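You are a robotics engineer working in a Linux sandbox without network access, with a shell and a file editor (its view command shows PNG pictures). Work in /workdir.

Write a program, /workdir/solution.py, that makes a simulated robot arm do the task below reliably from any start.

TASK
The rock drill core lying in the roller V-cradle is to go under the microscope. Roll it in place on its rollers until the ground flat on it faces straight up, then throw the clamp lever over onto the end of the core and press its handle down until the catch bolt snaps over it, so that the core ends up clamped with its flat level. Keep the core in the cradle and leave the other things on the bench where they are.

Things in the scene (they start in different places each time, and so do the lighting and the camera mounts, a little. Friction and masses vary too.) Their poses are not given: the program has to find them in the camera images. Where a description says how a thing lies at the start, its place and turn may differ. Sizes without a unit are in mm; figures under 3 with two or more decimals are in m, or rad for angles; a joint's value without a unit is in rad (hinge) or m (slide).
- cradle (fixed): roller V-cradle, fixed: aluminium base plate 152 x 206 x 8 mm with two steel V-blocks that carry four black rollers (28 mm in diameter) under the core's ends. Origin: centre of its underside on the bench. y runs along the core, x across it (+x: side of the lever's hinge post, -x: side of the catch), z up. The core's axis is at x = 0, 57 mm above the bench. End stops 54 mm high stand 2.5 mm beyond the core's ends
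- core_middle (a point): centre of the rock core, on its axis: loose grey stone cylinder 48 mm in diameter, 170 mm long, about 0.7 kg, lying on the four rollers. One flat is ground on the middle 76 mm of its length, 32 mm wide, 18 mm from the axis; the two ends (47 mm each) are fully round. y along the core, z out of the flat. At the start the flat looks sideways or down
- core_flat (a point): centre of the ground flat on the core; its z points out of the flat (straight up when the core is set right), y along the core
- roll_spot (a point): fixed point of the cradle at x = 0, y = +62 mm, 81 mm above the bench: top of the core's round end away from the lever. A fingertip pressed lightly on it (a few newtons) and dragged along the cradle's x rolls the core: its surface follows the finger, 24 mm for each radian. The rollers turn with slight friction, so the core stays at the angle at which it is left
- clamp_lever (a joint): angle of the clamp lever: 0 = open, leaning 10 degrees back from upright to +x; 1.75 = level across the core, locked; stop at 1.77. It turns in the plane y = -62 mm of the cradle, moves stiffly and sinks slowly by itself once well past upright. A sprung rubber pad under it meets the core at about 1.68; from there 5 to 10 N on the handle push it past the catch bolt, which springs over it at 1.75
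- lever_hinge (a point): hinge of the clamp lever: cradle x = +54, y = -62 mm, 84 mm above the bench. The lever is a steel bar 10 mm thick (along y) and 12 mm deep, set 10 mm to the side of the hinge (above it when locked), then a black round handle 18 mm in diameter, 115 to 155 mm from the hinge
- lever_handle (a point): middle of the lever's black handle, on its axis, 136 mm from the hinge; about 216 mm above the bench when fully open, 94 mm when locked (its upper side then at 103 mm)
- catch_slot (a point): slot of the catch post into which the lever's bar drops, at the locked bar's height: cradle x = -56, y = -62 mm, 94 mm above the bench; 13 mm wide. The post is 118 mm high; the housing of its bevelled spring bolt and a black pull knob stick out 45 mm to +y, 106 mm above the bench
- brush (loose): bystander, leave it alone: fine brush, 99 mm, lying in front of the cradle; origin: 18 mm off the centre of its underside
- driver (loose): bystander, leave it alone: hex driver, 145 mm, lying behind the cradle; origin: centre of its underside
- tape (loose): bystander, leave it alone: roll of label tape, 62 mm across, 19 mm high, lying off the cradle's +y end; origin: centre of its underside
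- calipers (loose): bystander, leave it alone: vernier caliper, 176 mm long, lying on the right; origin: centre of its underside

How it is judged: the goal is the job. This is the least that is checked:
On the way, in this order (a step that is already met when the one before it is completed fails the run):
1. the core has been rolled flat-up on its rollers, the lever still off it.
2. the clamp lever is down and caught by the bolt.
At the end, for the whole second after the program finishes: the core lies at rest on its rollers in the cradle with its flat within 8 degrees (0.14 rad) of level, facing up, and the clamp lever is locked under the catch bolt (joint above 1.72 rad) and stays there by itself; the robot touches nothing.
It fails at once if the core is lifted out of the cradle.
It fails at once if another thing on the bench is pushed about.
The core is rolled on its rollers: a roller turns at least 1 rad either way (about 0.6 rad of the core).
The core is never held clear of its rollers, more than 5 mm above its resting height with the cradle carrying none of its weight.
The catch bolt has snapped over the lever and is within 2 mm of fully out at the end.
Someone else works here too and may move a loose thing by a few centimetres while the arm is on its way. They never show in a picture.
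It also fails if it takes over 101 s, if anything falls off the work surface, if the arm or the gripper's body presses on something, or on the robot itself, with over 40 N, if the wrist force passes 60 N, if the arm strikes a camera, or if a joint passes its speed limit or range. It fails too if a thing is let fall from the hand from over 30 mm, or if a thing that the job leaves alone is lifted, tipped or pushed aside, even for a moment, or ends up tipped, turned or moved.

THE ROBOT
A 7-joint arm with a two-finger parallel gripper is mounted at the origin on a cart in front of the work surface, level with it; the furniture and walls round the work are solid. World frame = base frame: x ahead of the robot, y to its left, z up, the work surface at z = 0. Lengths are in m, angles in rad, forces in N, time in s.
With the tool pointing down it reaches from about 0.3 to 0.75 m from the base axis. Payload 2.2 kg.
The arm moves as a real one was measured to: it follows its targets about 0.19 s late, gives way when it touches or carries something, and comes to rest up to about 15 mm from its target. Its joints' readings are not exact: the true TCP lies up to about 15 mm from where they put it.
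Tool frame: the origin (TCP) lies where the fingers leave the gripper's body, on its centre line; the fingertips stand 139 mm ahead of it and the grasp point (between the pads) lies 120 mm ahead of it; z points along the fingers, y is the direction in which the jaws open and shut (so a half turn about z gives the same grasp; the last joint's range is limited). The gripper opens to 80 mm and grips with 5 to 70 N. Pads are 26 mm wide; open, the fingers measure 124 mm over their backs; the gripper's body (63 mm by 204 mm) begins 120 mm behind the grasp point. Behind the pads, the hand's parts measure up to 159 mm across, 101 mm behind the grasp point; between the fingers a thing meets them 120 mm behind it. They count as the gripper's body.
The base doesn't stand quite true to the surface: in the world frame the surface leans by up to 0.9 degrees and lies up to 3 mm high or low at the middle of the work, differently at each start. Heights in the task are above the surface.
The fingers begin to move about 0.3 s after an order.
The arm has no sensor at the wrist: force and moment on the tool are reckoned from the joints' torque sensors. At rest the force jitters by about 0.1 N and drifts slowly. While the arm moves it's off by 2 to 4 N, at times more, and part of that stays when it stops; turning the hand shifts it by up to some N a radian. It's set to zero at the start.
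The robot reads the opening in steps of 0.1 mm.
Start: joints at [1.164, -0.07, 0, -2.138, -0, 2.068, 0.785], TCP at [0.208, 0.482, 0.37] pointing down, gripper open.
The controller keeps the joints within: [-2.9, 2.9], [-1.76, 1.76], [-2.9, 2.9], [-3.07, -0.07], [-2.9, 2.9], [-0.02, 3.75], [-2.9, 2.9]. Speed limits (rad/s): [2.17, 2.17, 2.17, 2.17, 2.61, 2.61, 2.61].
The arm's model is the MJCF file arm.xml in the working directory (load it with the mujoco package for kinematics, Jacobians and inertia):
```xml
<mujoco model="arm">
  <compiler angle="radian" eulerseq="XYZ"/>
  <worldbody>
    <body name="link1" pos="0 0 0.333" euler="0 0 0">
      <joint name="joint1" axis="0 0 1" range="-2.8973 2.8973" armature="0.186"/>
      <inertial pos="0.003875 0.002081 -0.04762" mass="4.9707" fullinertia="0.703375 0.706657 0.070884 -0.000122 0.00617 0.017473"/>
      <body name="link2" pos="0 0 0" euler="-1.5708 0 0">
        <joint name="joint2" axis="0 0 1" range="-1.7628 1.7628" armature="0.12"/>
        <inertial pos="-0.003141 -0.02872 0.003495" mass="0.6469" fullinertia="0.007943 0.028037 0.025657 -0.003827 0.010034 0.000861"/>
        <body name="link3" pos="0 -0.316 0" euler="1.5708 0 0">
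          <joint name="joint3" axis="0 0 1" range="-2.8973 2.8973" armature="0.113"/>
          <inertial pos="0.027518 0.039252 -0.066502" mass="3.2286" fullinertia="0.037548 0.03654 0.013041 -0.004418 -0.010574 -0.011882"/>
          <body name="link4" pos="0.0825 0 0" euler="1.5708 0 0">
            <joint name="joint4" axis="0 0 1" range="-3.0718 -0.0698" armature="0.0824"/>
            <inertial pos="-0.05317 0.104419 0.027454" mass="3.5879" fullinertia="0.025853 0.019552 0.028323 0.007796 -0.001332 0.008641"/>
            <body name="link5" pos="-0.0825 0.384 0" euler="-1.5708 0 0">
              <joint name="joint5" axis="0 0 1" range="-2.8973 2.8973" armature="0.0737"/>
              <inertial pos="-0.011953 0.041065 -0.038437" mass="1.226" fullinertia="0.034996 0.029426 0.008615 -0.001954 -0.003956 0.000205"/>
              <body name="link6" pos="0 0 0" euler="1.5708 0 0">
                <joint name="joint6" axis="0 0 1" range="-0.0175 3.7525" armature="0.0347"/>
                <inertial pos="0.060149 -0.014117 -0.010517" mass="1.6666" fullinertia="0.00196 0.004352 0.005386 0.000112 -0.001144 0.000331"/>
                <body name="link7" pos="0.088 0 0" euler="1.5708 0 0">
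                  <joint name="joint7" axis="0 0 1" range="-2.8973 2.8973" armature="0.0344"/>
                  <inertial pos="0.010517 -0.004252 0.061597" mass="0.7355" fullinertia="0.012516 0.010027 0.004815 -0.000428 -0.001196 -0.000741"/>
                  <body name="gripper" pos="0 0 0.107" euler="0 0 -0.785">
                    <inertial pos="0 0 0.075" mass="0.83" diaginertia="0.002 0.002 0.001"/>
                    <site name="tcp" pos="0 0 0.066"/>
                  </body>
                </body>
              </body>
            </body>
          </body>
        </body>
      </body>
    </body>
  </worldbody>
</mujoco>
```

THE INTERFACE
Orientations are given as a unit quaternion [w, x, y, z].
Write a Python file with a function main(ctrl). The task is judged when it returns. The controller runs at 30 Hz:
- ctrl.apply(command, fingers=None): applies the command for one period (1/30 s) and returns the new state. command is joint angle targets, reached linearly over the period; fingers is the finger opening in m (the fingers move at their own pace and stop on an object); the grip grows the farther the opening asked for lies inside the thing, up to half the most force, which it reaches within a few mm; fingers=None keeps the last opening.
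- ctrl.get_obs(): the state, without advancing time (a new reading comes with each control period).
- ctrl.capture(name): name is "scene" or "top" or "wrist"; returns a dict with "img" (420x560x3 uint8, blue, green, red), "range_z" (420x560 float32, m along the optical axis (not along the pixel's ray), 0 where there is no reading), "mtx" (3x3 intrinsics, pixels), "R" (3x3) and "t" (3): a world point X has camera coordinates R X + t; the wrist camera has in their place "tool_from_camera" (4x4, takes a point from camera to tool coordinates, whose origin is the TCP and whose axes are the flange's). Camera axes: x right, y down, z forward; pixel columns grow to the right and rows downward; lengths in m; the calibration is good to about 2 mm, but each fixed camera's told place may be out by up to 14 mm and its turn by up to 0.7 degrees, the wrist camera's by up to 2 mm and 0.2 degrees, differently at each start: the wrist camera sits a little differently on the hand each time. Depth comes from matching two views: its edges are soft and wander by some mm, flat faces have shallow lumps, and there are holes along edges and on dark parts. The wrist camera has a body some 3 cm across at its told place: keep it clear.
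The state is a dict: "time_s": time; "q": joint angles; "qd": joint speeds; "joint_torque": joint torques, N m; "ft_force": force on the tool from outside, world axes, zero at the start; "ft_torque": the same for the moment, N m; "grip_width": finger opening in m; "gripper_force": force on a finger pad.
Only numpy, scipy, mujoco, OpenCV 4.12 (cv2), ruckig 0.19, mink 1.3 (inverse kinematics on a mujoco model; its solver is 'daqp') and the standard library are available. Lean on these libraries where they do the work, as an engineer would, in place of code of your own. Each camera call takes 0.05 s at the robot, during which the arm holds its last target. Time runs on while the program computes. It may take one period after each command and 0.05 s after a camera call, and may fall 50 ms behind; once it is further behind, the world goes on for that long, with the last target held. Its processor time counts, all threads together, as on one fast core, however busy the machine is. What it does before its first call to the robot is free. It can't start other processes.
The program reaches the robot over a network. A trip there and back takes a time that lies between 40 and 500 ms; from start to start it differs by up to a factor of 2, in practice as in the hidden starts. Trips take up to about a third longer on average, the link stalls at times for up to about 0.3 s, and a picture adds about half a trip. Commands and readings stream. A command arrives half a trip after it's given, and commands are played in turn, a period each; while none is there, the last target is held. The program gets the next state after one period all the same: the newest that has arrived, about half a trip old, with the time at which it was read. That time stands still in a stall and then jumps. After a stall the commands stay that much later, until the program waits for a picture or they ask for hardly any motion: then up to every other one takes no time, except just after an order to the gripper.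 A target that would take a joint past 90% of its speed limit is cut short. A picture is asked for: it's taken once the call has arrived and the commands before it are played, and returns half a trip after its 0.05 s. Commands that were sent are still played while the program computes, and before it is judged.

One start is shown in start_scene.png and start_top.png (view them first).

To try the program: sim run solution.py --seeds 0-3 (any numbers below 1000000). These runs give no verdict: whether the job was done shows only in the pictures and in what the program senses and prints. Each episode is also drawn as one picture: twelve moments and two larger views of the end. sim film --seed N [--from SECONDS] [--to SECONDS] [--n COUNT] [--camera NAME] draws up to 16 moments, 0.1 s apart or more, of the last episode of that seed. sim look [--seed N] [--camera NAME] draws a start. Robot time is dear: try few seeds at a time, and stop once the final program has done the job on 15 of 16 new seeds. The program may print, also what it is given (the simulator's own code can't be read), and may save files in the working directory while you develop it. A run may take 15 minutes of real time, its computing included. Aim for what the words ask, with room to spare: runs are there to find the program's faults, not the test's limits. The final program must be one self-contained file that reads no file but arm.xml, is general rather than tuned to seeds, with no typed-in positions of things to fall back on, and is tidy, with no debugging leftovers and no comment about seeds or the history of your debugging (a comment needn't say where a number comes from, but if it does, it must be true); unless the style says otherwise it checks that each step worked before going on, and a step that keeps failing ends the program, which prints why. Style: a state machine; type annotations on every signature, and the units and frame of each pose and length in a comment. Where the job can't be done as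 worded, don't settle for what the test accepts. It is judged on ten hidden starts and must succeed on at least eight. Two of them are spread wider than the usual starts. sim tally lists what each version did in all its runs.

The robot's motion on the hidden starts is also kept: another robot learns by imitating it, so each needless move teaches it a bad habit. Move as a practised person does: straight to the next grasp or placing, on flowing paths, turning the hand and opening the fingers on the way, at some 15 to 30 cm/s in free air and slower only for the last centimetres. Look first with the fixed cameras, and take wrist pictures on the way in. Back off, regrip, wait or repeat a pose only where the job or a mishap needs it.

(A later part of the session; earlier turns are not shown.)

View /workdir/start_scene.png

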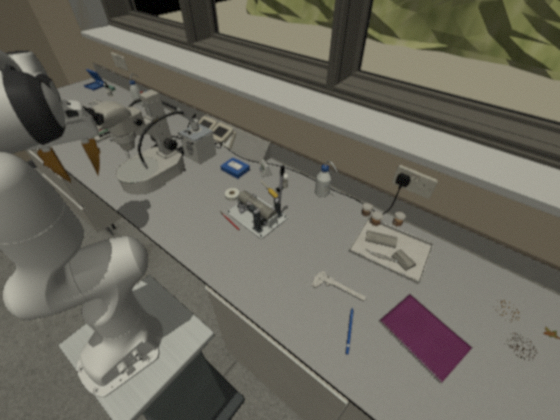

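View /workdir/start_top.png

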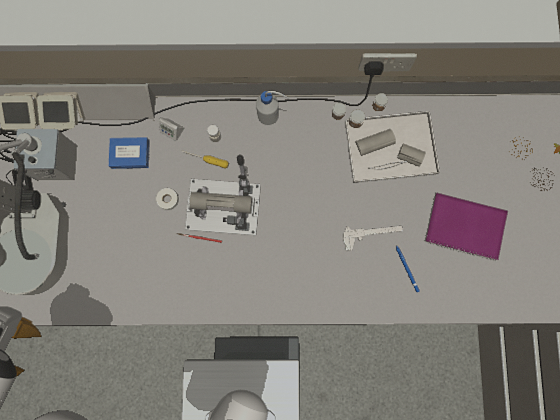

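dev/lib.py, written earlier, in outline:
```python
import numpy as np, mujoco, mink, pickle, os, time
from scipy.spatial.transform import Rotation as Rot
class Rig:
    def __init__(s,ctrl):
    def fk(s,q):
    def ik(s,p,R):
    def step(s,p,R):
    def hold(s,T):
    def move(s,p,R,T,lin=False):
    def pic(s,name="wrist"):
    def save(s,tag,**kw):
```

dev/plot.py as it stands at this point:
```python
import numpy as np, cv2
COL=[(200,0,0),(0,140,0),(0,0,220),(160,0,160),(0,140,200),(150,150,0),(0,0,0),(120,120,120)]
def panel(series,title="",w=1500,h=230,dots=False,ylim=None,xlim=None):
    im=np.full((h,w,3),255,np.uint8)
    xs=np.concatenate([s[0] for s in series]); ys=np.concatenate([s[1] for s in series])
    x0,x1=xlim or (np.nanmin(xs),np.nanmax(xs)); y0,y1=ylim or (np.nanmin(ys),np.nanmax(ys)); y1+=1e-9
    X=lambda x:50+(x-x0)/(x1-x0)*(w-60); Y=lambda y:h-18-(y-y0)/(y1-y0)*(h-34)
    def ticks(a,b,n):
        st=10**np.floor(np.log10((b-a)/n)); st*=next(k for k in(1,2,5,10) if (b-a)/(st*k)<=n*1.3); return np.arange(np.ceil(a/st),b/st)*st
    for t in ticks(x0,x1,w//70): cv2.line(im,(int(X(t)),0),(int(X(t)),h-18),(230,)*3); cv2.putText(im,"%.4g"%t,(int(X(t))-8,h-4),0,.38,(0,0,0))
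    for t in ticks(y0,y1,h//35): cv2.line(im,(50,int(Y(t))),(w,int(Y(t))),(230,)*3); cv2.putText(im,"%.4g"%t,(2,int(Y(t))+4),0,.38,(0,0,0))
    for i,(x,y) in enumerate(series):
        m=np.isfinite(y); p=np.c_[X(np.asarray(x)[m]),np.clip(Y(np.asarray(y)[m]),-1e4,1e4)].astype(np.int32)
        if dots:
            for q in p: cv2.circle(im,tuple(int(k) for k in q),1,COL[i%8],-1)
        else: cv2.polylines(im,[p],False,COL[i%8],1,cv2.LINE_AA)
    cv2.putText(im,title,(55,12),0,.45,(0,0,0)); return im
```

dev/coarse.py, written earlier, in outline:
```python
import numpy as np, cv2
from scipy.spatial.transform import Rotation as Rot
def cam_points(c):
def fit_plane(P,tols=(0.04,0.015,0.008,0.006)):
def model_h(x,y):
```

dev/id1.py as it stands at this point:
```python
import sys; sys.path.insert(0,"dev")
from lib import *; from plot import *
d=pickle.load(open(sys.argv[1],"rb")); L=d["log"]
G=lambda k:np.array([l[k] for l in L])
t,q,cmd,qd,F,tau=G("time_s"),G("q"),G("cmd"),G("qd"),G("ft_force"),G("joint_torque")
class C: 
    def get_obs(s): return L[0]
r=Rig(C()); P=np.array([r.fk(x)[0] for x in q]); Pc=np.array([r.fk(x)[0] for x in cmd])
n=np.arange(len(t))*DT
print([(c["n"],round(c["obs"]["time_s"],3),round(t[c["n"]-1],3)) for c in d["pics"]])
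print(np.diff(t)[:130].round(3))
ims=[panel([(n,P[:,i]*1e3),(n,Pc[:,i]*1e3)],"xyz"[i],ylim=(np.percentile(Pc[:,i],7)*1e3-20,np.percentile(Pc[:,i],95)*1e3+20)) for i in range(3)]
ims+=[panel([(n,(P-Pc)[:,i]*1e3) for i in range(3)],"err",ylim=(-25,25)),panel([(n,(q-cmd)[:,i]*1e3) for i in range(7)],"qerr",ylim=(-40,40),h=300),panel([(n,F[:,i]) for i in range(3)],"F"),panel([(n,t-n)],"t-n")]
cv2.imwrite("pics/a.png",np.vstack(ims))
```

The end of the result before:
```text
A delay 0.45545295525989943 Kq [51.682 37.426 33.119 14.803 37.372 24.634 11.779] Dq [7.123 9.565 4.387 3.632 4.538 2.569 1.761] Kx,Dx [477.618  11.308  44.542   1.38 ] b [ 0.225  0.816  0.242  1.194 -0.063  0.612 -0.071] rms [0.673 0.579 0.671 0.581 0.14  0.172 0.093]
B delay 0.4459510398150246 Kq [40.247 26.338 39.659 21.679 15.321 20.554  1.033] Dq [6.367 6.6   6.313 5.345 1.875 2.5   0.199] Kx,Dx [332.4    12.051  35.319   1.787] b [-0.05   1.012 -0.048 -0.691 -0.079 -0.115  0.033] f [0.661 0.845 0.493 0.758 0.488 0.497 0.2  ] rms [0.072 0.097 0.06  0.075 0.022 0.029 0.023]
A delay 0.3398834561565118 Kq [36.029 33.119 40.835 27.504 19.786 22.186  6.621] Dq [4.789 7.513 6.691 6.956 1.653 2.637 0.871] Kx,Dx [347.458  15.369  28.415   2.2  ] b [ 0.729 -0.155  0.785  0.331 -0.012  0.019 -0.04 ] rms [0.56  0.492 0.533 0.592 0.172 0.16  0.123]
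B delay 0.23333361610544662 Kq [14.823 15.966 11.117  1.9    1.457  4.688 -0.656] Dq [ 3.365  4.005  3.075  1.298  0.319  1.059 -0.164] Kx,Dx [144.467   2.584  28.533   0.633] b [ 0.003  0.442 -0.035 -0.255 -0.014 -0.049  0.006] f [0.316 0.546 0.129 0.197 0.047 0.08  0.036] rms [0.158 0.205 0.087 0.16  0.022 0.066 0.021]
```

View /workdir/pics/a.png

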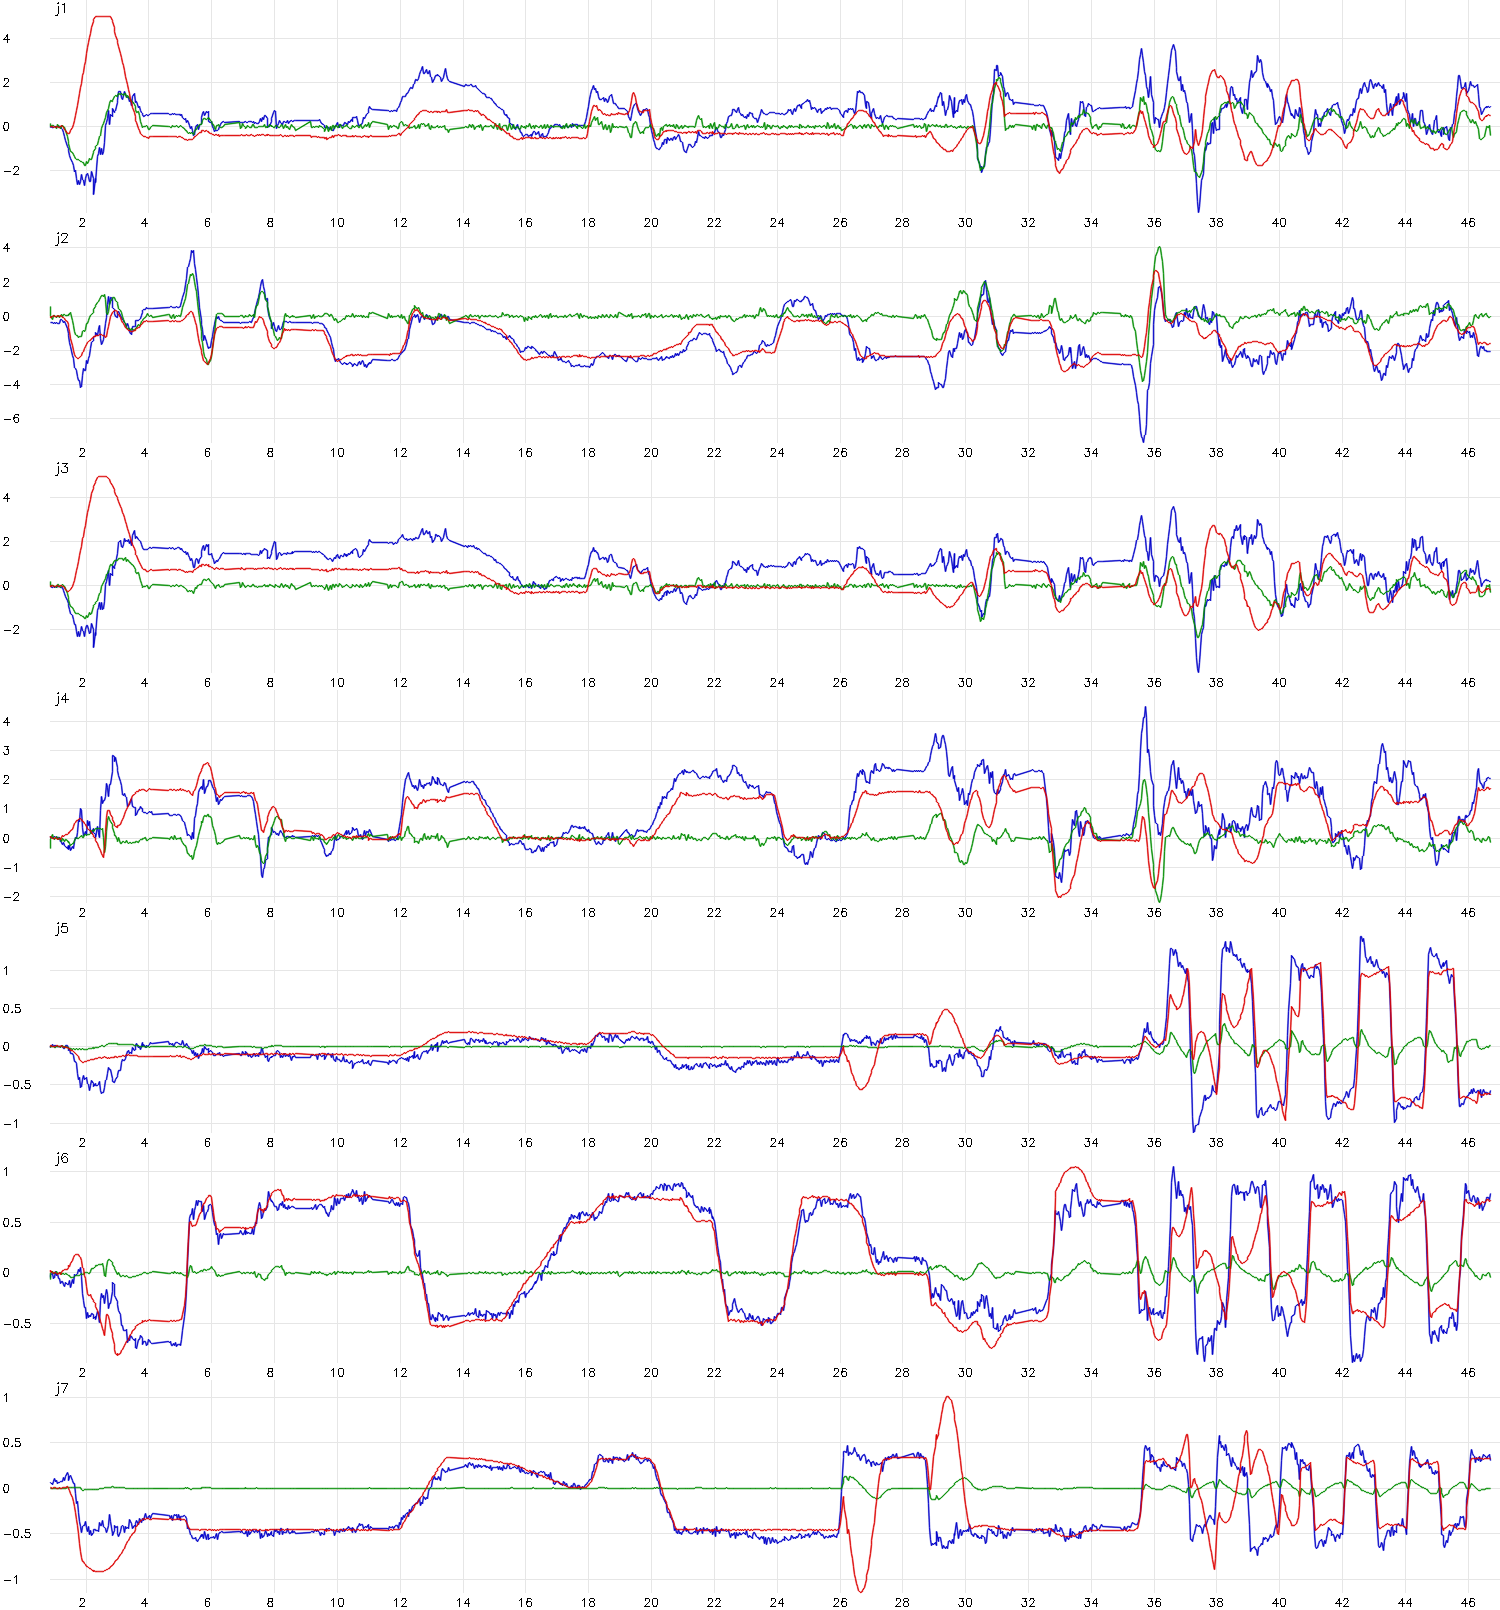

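```bash
cd /workdir; cat > dev/id3.py <<'E'
import sys; sys.path.insert(0,"dev")
from lib import *; from plot import *
from scipy.optimize import least_squares
from scipy.interpolate import CubicSpline
np.set_printoptions(precision=3,suppress=True,linewidth=160)
m=mujoco.MjModel.from_xml_path("arm.xml"); D=mujoco.MjData(m)
Kq=np.array([40,30,50,25,35,25,10.]);Dq=np.array([4,6,5,5,3,2,1.]);Kx=np.repeat([400,15.],3);Dx=np.repeat([37,2.],3)
cols=[]
for f in sys.argv[1:]:
    d=pickle.load(open(f,"rb")); L=d["log"]
    G=lambda k:np.array([l[k] for l in L])
    t,q,cmd,qd,F,tau=G("time_s"),G("q"),G("cmd"),G("qd"),G("ft_force"),G("joint_torque")
    N=len(t); off=t-np.arange(N)*DT; br=[0]+sorted({c["n"] for c in d["pics"] if c["n"]})+[N]
    tn=np.concatenate([np.arange(a,b)*DT+np.median(off[a:b]) for a,b in zip(br,br[1:])])
    print("stalls at",t[np.nonzero(np.diff(t)==0)[0]])
    _,iu=np.unique(t,return_index=True); sp=CubicSpline(t[iu],qd[iu]); qdd=(sp(t+.03)-sp(t-.03))/.06
    g=[];I=[];Js=[]
    for k in range(N):
        D.qpos[:]=q[k];D.qvel[:]=0;mujoco.mj_forward(m,D); g0=D.qfrc_bias.copy(); D.qvel[:]=qd[k];mujoco.mj_forward(m,D); g.append(g0); r=np.zeros(7); mujoco.mj_mulM(m,D,r,qdd[k]); I.append(r)
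        J=np.zeros((6,7)); mujoco.mj_jacBody(m,D,J[:3],J[3:],m.body("gripper").id); Js.append(J)
    g,I,Js=map(np.array,(g,I,Js))
    K=np.einsum("nij,i,nik->njk",Js,Kx,Js)+np.diag(Kq); Dm=np.einsum("nij,i,nik->njk",Js,Dx,Js)+np.diag(Dq)
    def fr(dl):
        c=np.stack([np.interp(t-dl,tn,cmd[:,j]) for j in range(7)],1)
        return np.einsum("njk,nk->nj",K,c-q)-np.einsum("njk,nk->nj",Dm,qd)-I
    f0=np.array([.6,1,.6,.8,.85,.6,.4]); b0=np.array([0,-1.2,0,.8,.15,.12,-.05]); w=abs(qd)>.01
    ds=np.arange(.1,.8,.004); from scipy.ndimage import uniform_filter1d
    C=np.array([uniform_filter1d((np.minimum(abs(fr(x)-b0-f0*np.sign(qd)),1)*w).sum(1),40) for x in ds])
    path=np.zeros(C.shape,int); acc=C[:,0].copy()
    for k in range(1,N):
        b=acc.argmin(); sw=acc[b]+8<acc; path[:,k]=np.where(sw,b,np.arange(len(ds))); acc=np.where(sw,acc[b]+8,acc)+C[:,k]
    i=acc.argmin(); dl=np.zeros(N)
    for k in range(N-1,-1,-1): dl[k]=ds[i]; i=path[i,k]
    print("delays",np.unique(dl))
    R=fr(dl)
    for j in range(7):
        s=w[:,j]; A=np.c_[qd[:,j]>0,qd[:,j]<0,qd[:,j]][s]
        x=least_squares(lambda x:A@x-R[s,j],np.zeros(3),loss="soft_l1",f_scale=.05); print(j+1,x.x,np.median(abs(x.fun)).round(3))
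    cols.append(np.vstack([np.hstack([panel([(qd[:,j],R[:,j])],f"j{j+1}",w=450,dots=True,xlim=(-.3,.3),ylim=(-3,3) if j<4 else (-1.3,1.3)),panel([(t,np.where(w[:,j],R[:,j],np.nan))],w=450,dots=True,ylim=(-3,3) if j<4 else (-1.3,1.3))]) for j in range(7)]))
cv2.imwrite("pics/a.png",np.hstack(cols))
E
python dev/id3.py data/ex1_0.pkl data/ex1_1.pkl
for s in 10 11 12 13 14 15 16 17 18 19 20 21; do sim look --seed $s --camera top; done | tail -2; ls pics
```

View /workdir/pics/a.png

```text
stalls at []
delays [0.472]
1 [ 0.79  -0.647  0.641] 0.094
2 [-0.246 -2.144  0.755] 0.119
3 [ 0.653 -0.524  0.738] 0.089
4 [ 1.698 -0.047  0.123] 0.088
5 [ 1.032 -0.746  0.379] 0.041
6 [ 0.749 -0.463  0.375] 0.029
7 [ 0.327 -0.462  0.127] 0.014
stalls at [18.967 18.967 18.967 18.967 24.242 32.475 32.475 40.383]
delays [0.344 0.356 0.36  0.392 0.4   0.428]
1 [ 0.804 -0.58   0.246] 0.116
2 [-0.22  -2.27   0.805] 0.12
3 [ 0.694 -0.435  0.529] 0.111
4 [ 1.591 -0.028  0.336] 0.096
5 [ 1.038 -0.761  0.26 ] 0.053
6 [ 0.729 -0.491  0.311] 0.03
7 [ 0.342 -0.478  0.019] 0.018
picture: /workdir/pics/look_11.png
picture: /workdir/pics/look_12.png
a.png
b.png
film_6_1.png
film_6_2.png
look_1.png
look_10.png
look_11.png
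look_12.png
look_2.png
look_3.png
look_4.png
look_5.png
look_6.png
look_7.png
look_8.png
look_9.png
v0.png
w0.png
```

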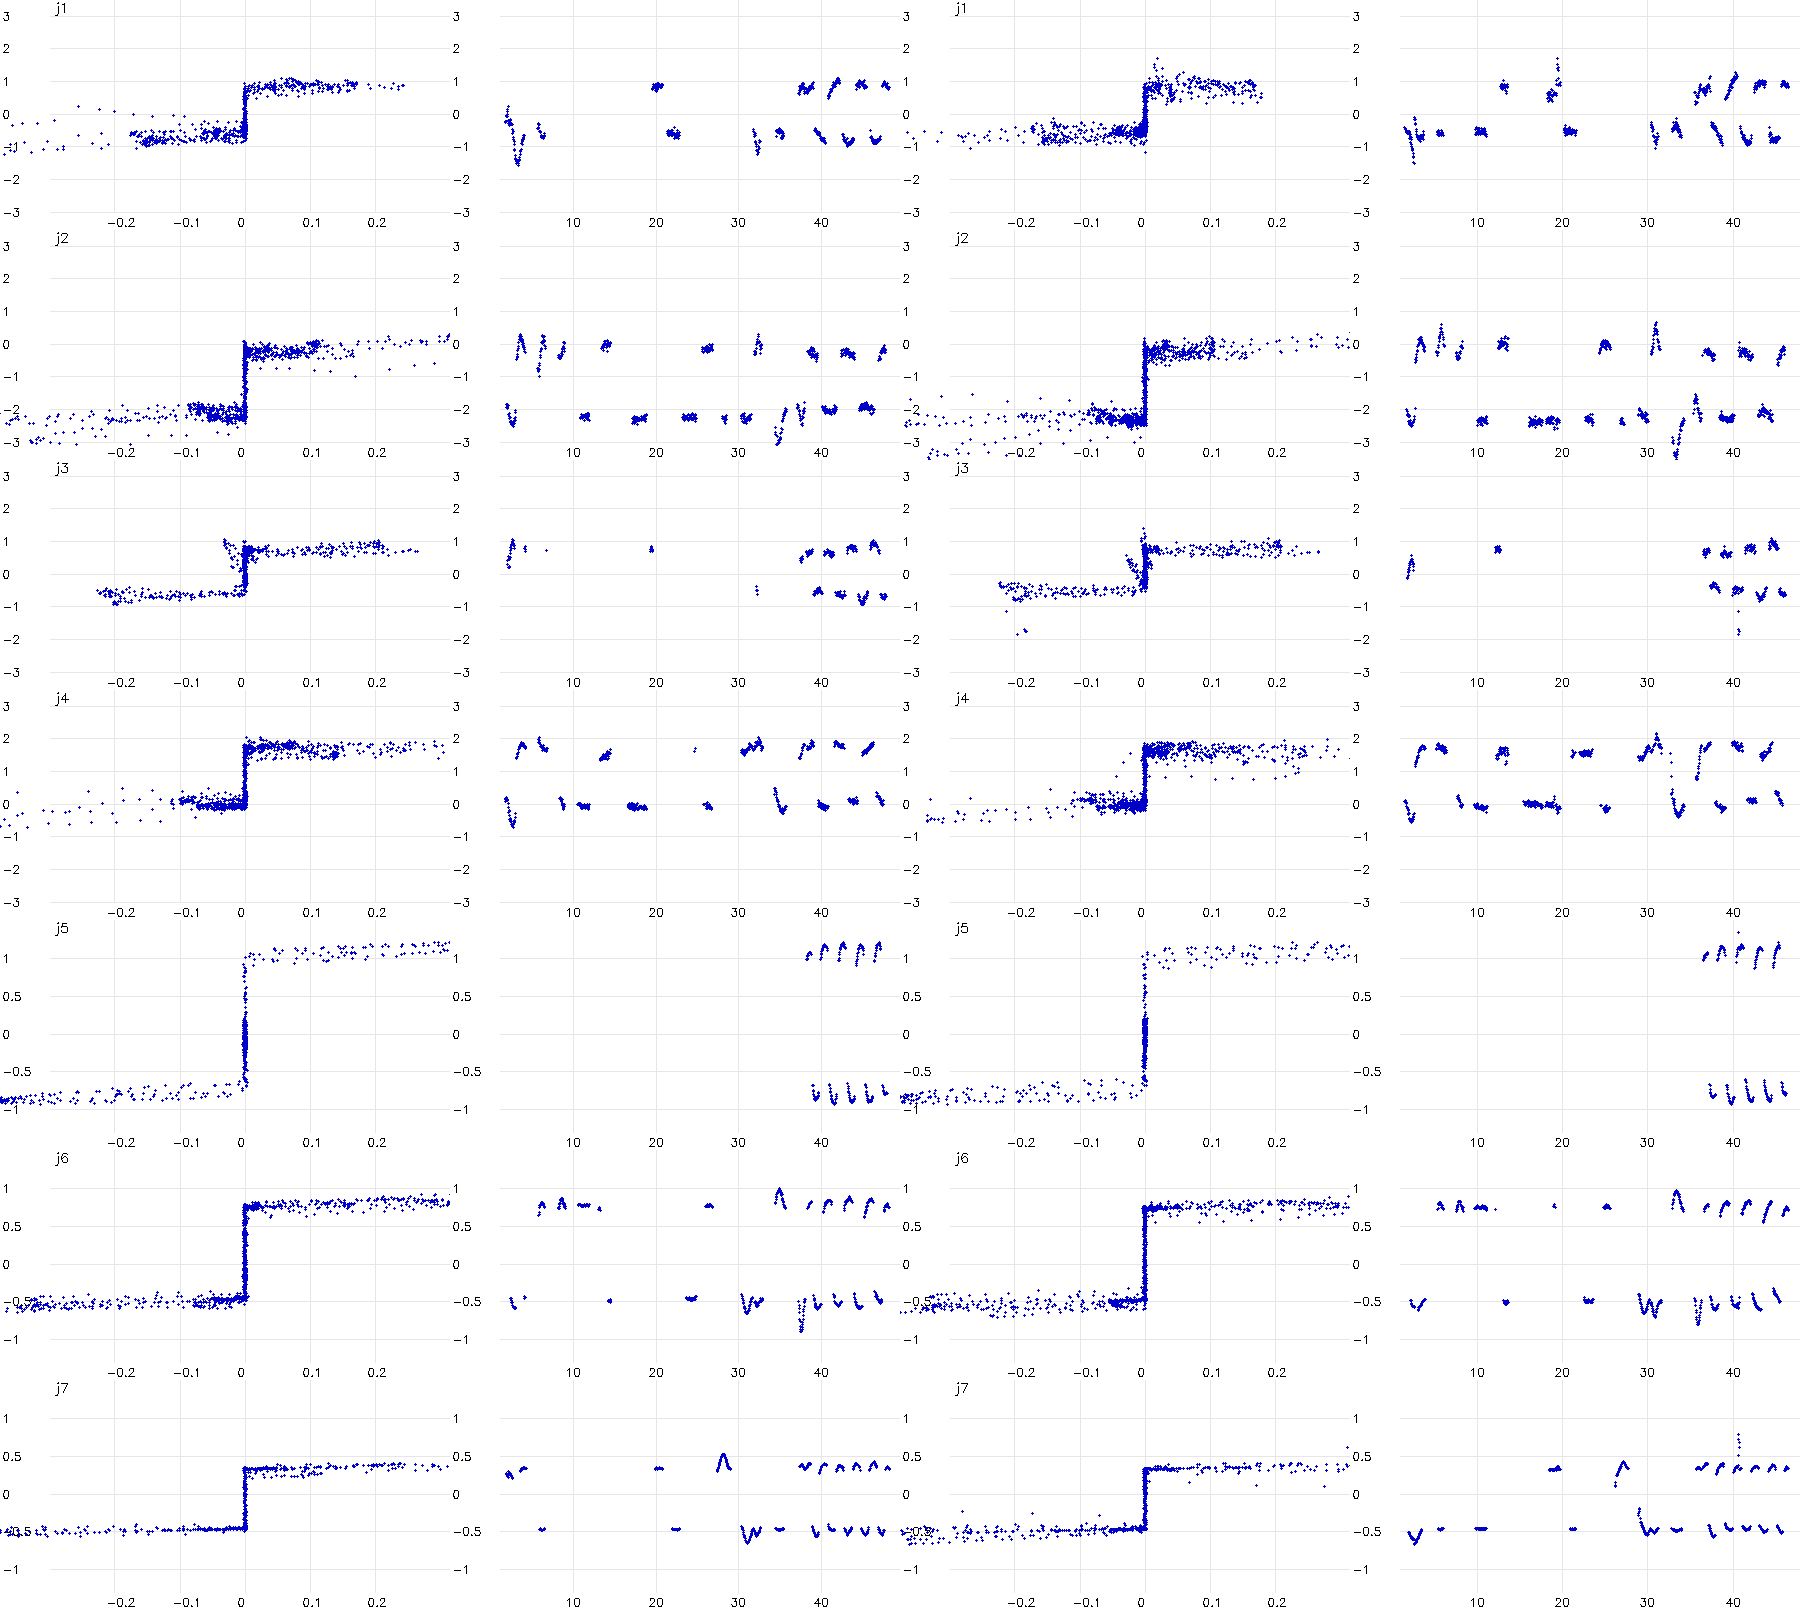

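```bash
cd /workdir; python - <<'E'
import cv2,numpy as np
ims=[cv2.imread(f"pics/look_{i}.png") for i in range(1,13)]; print(ims[0].shape)
s=ims[0].shape[1]/560
ims=[cv2.resize(i[int(90*s):int(300*s),int(150*s):int(430*s)],(560,420),interpolation=cv2.INTER_CUBIC) for i in ims]
cv2.imwrite("pics/a.png",np.vstack([np.hstack(ims[i:i+3]) for i in range(0,12,3)]))
E
rm pics/look_*
```

View /workdir/pics/a.png

```text
(420, 560, 3)
```

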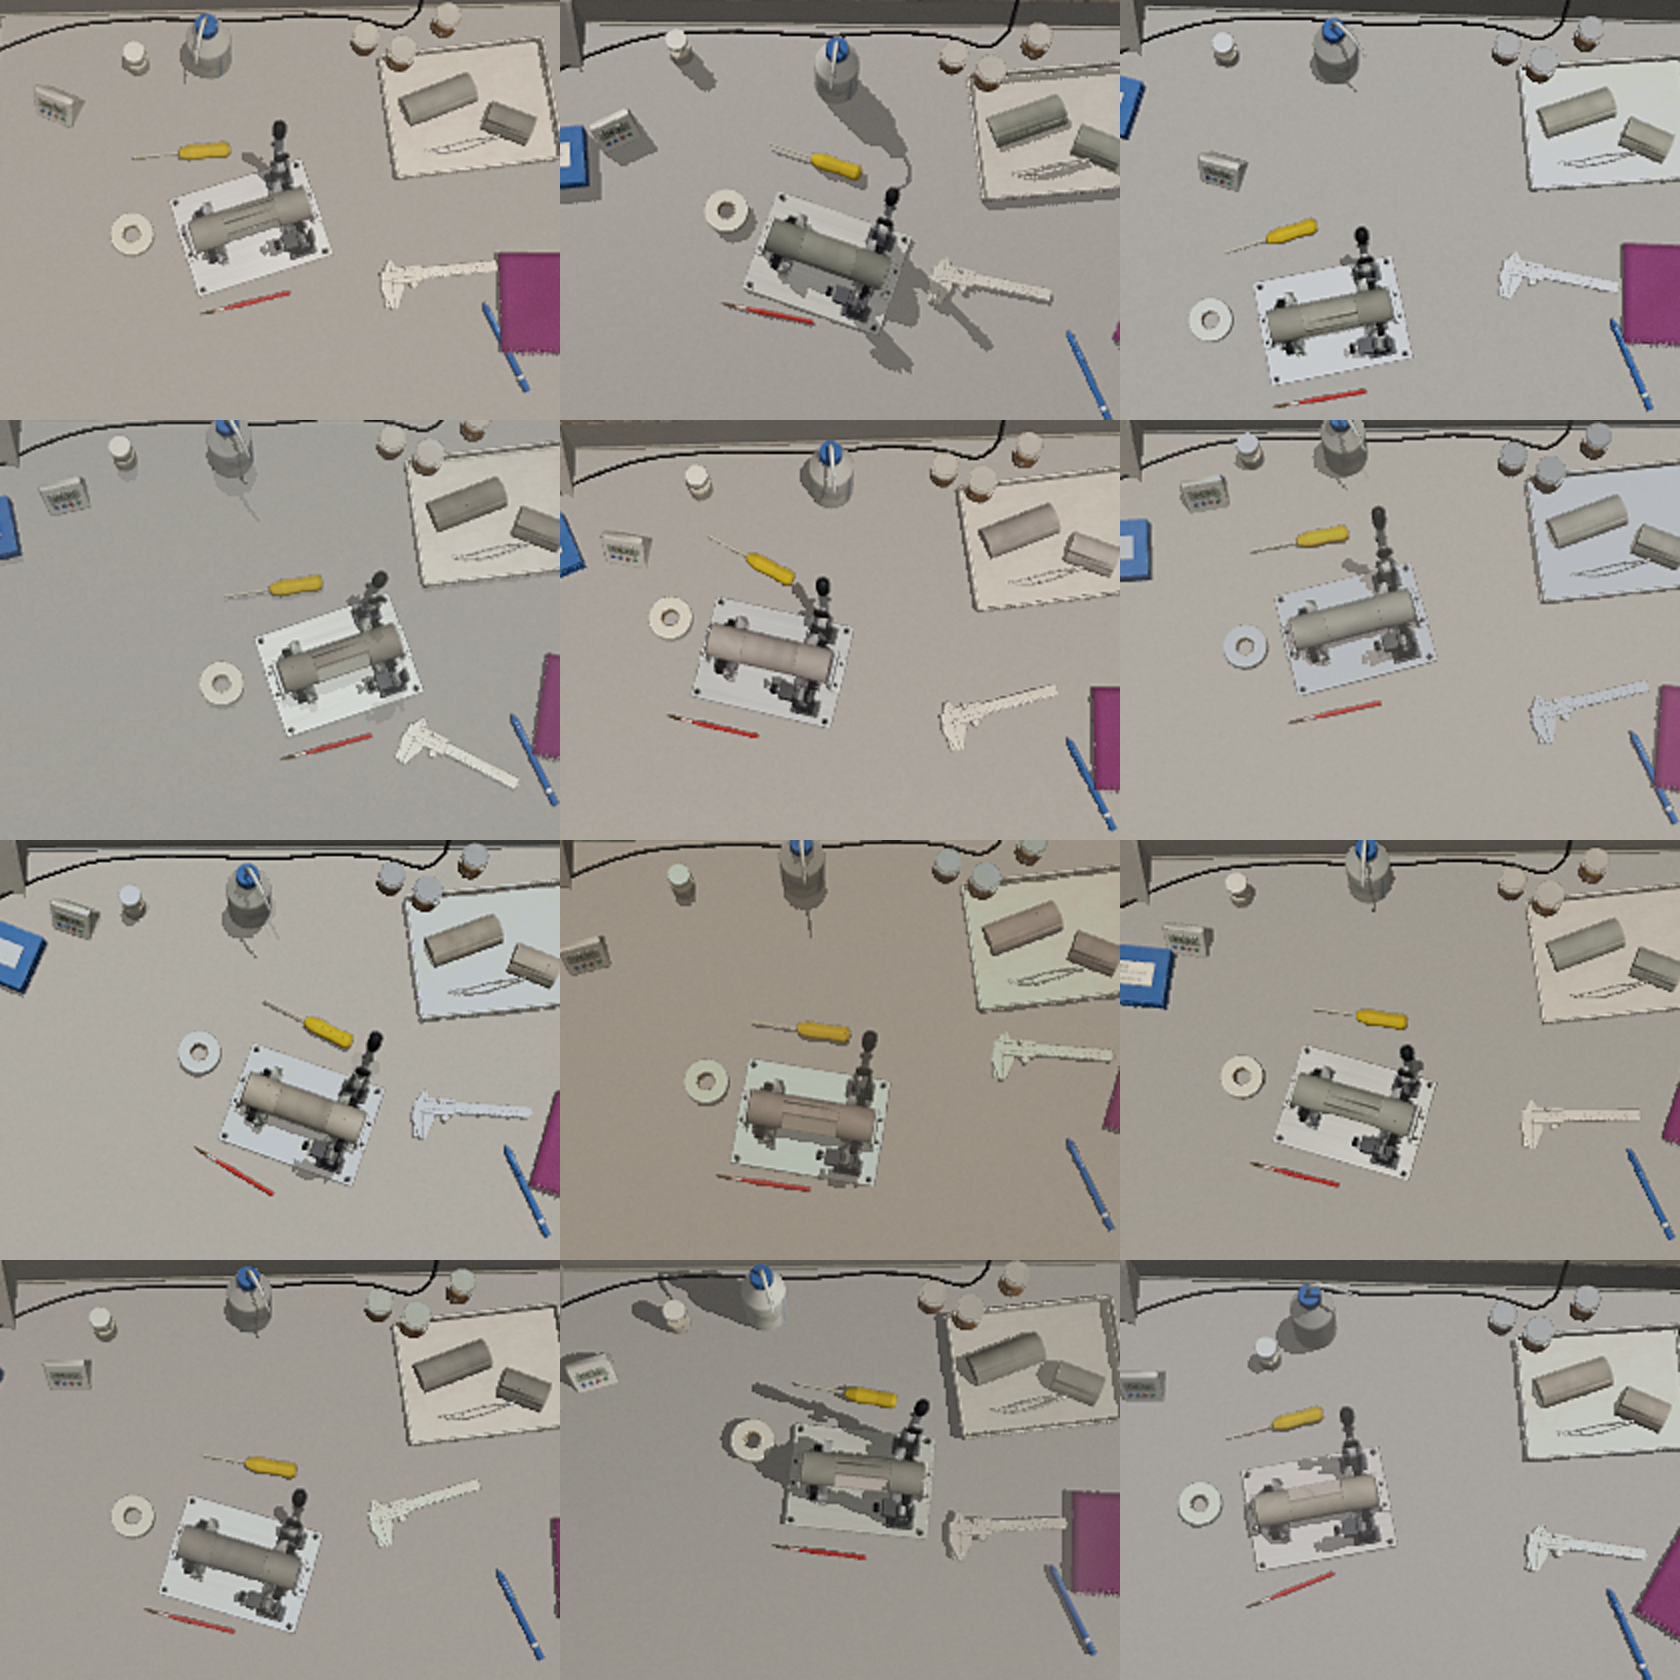

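```bash
cd /workdir; cat > dev/fine.py <<'E'
import sys; sys.path.insert(0,"dev")
from lib import *; from plot import *; from coarse import *
from scipy.optimize import least_squares
np.set_printoptions(precision=4,suppress=True,linewidth=160)
class C0:
    def get_obs(s): return {"q":np.array([1.164, -0.07, 0, -2.138, -0, 2.068, 0.785])}
rig=Rig(C0())
def world(c):
    p,R=rig.fk(c["obs"]["q"]); T=c["tool_from_camera"]; P,u,v=cam_points(c); Pt=P@T[:3,:3].T+T[:3,3]-[0,0,.139]
    k=~((Pt[:,2]<.004)&(abs(Pt[:,0])<.04)&(abs(Pt[:,1])<.06))
    return (Pt@R.T+p)[k],u[k],v[k],R@(T[:3,3]-[0,0,.139])+p
def fit(c,o,a):
    W,u,v,cam=world(c)
    near=np.linalg.norm(W[:,:2]-o[:2],axis=1)<.25
    Lc=(W-o)@Rot.from_euler("z",a).as_matrix(); near&=~((abs(Lc[:,0])<.11)&(abs(Lc[:,1])<.14))
    co=fit_plane(W[near][::7],(.04,.012,.005,.003,.002))
    n=np.r_[-co[:2],1]; n/=np.linalg.norm(n); x=np.array([np.cos(a),np.sin(a),0]); x-=n*(x@n); x/=np.linalg.norm(x); R=np.c_[x,np.cross(n,x),n]; o=np.r_[o[:2],o[:2]@co[:2]+co[2]]
    L=(W-o)@R; s=(L[:,2]>.066)&(L[:,2]<.09)&(abs(L[:,0])<.06)&(L[:,1]>-.02)&(L[:,1]<.12); x0=np.median(L[s,0])
    o=o+R[:,0]*x0
    for it in range(3):
        L=(W-o)@R; s=(L[:,2]>.068)&(L[:,2]<.09)&(abs(L[:,0])<.022)&(abs(L[:,1])<.12); Q=L[s]
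        ye=np.percentile(Q[:,1],99.8); Q=Q[(Q[:,1]<ye-.005)&(Q[:,1]>ye-.165)][::3]
        f=least_squares(lambda x:np.hypot(Q[:,0]-x[0]+x[1]*Q[:,1],Q[:,2]-.057-x[2]-x[3]*Q[:,1])-.024,np.zeros(4),loss="cauchy",f_scale=.001)
        o=o+R@[f.x[0],ye-.085,0]; R=R@Rot.from_euler("z",f.x[1]).as_matrix()
    return o,R,(W-o)@R,(cam-o)@R,f,u,v
if __name__=="__main__":
  rows=[]
  for fn in ["data/ex1_0.pkl","data/ex1_1.pkl"]:
    d=pickle.load(open(fn,"rb")); Ls=[]
    for c in d["pics"][2:]:
        o,R,L,cam,f,u,v=fit(c,d["o"],d["a"]); print(o*1e3,Rot.from_matrix(R).as_euler("xyz",degrees=True),"dz,pitch",f.x[2:]*1e3,"mad",np.median(abs(f.fun)).round(5),cam.round(3)); Ls.append(L)
    row=[]
    for L in (Ls[0],Ls[1],Ls[-1]):
        s=(abs(L[:,0])<.13)&(abs(L[:,1])<.13); im=np.zeros((520,520),np.float32); ij=((.13-L[s,:2])*2000).astype(int)
        np.maximum.at(im,(ij[:,0],ij[:,1]),L[s,2]+.005); im=np.where(im>0,im,cv2.dilate(im,np.ones((2,2))))
        h=cv2.applyColorMap(np.clip(im/.135*255,0,255).astype(np.uint8),cv2.COLORMAP_TURBO)
        for g in range(20,520,40): h[g,::4]=255; h[::4,g]=255
        row.append(h)
    rows.append(np.hstack(row))
    L=Ls[2]; s=(abs(L[:,1])<.03)&(abs(L[:,0])<.05); s2=(abs(L[:,1]-.06)<.015)&(abs(L[:,0])<.05); an=np.linspace(0,6.3,300)
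    A=np.vstack(Ls); s3=(abs(A[:,1]+.062)<.008)&(abs(A[:,0])<.13)
    rows.append(np.hstack([panel([(L[s,0]*1e3,L[s,2]*1e3),(L[s2,0]*1e3,L[s2,2]*1e3),(24*np.cos(an),57+24*np.sin(an))],w=860,h=400,dots=True,xlim=(-50,50),ylim=(40,86)),panel([(A[s3,0]*1e3,A[s3,2]*1e3)],w=700,h=400,dots=True,xlim=(-110,130),ylim=(0,250))]))
  cv2.imwrite("pics/a.png",np.vstack(rows))
E
python dev/fine.py
```

View /workdir/pics/a.png

```text
[ 541.2749 -192.8183    8.3681] [ -1.1372  -0.6901 -12.928 ] dz,pitch [-0.5311 -0.309 ] mad 0.00051 [-0.011  0.12   0.434]
[ 539.5623 -192.8715    6.3497] [ -1.2459  -0.5948 -12.4432] dz,pitch [-0.3511  1.0382] mad 0.00046 [0.049 0.084 0.355]
[ 539.1638 -191.1305    5.8344] [ -1.172   -0.6029 -12.3561] dz,pitch [-0.2972  0.5692] mad 0.00045 [0.054 0.084 0.302]
[ 539.172  -190.9345    6.0832] [ -1.1188  -0.5781 -12.3809] dz,pitch [-0.296  -1.3996] mad 0.00043 [0.029 0.084 0.298]
[ 539.1403 -191.7259    5.6852] [ -1.197   -0.5925 -12.2966] dz,pitch [-0.3812  0.7628] mad 0.00045 [0.079 0.085 0.302]
[ 540.8858 -189.7718    5.8365] [ -1.1367  -0.6401 -12.2974] dz,pitch [-0.3318 -3.1439] mad 0.00044 [0.013 0.018 0.311]
[ 536.6972 -198.9382    3.5837] [ -1.6766  -0.3501 -12.9431] dz,pitch [-0.3078  0.1877] mad 0.00058 [ 0.102 -0.039  0.455]
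[ 536.3389 -192.8217    4.805 ] [ -1.4276  -0.3328 -12.5333] dz,pitch [-0.3439  0.1905] mad 0.00045 [-0.019 -0.04   0.343]
[612.2934 -87.288    6.1251] [-1.0544 -1.2316 18.2794] dz,pitch [-0.0646  1.3349] mad 0.00055 [0.023 0.113 0.436]
[610.9881 -85.6481   4.5043] [-1.1401 -1.1704 18.3277] dz,pitch [-0.084   1.9738] mad 0.00047 [0.082 0.075 0.356]
[610.0158 -83.3363   4.3268] [-1.1129 -1.1777 18.6905] dz,pitch [-0.0689  2.7606] mad 0.00045 [0.086 0.072 0.302]
[609.8048 -82.8286   4.388 ] [-1.0811 -1.1908 18.4251] dz,pitch [-0.0348  1.4374] mad 0.00044 [0.06  0.07  0.299]
[ 626.8443 -132.8811    5.1821] [-1.1052 -1.2187 18.5038] dz,pitch [-0.1783  6.9382] mad 0.00048 [0.11  0.126 0.302]
[610.4419 -84.9824   4.2721] [-1.0224 -1.0912 18.6131] dz,pitch [-0.045  -0.3989] mad 0.00046 [0.047 0.009 0.311]
[610.0577 -89.5729   0.4446] [-1.4864 -0.8585 18.3406] dz,pitch [0.0139 0.3749] mad 0.00059 [ 0.138 -0.05   0.457]
[607.2809 -85.3868   1.0788] [-1.2967 -0.8104 18.3065] dz,pitch [0.0038 0.0079] mad 0.00046 [ 0.016 -0.057  0.346]
```

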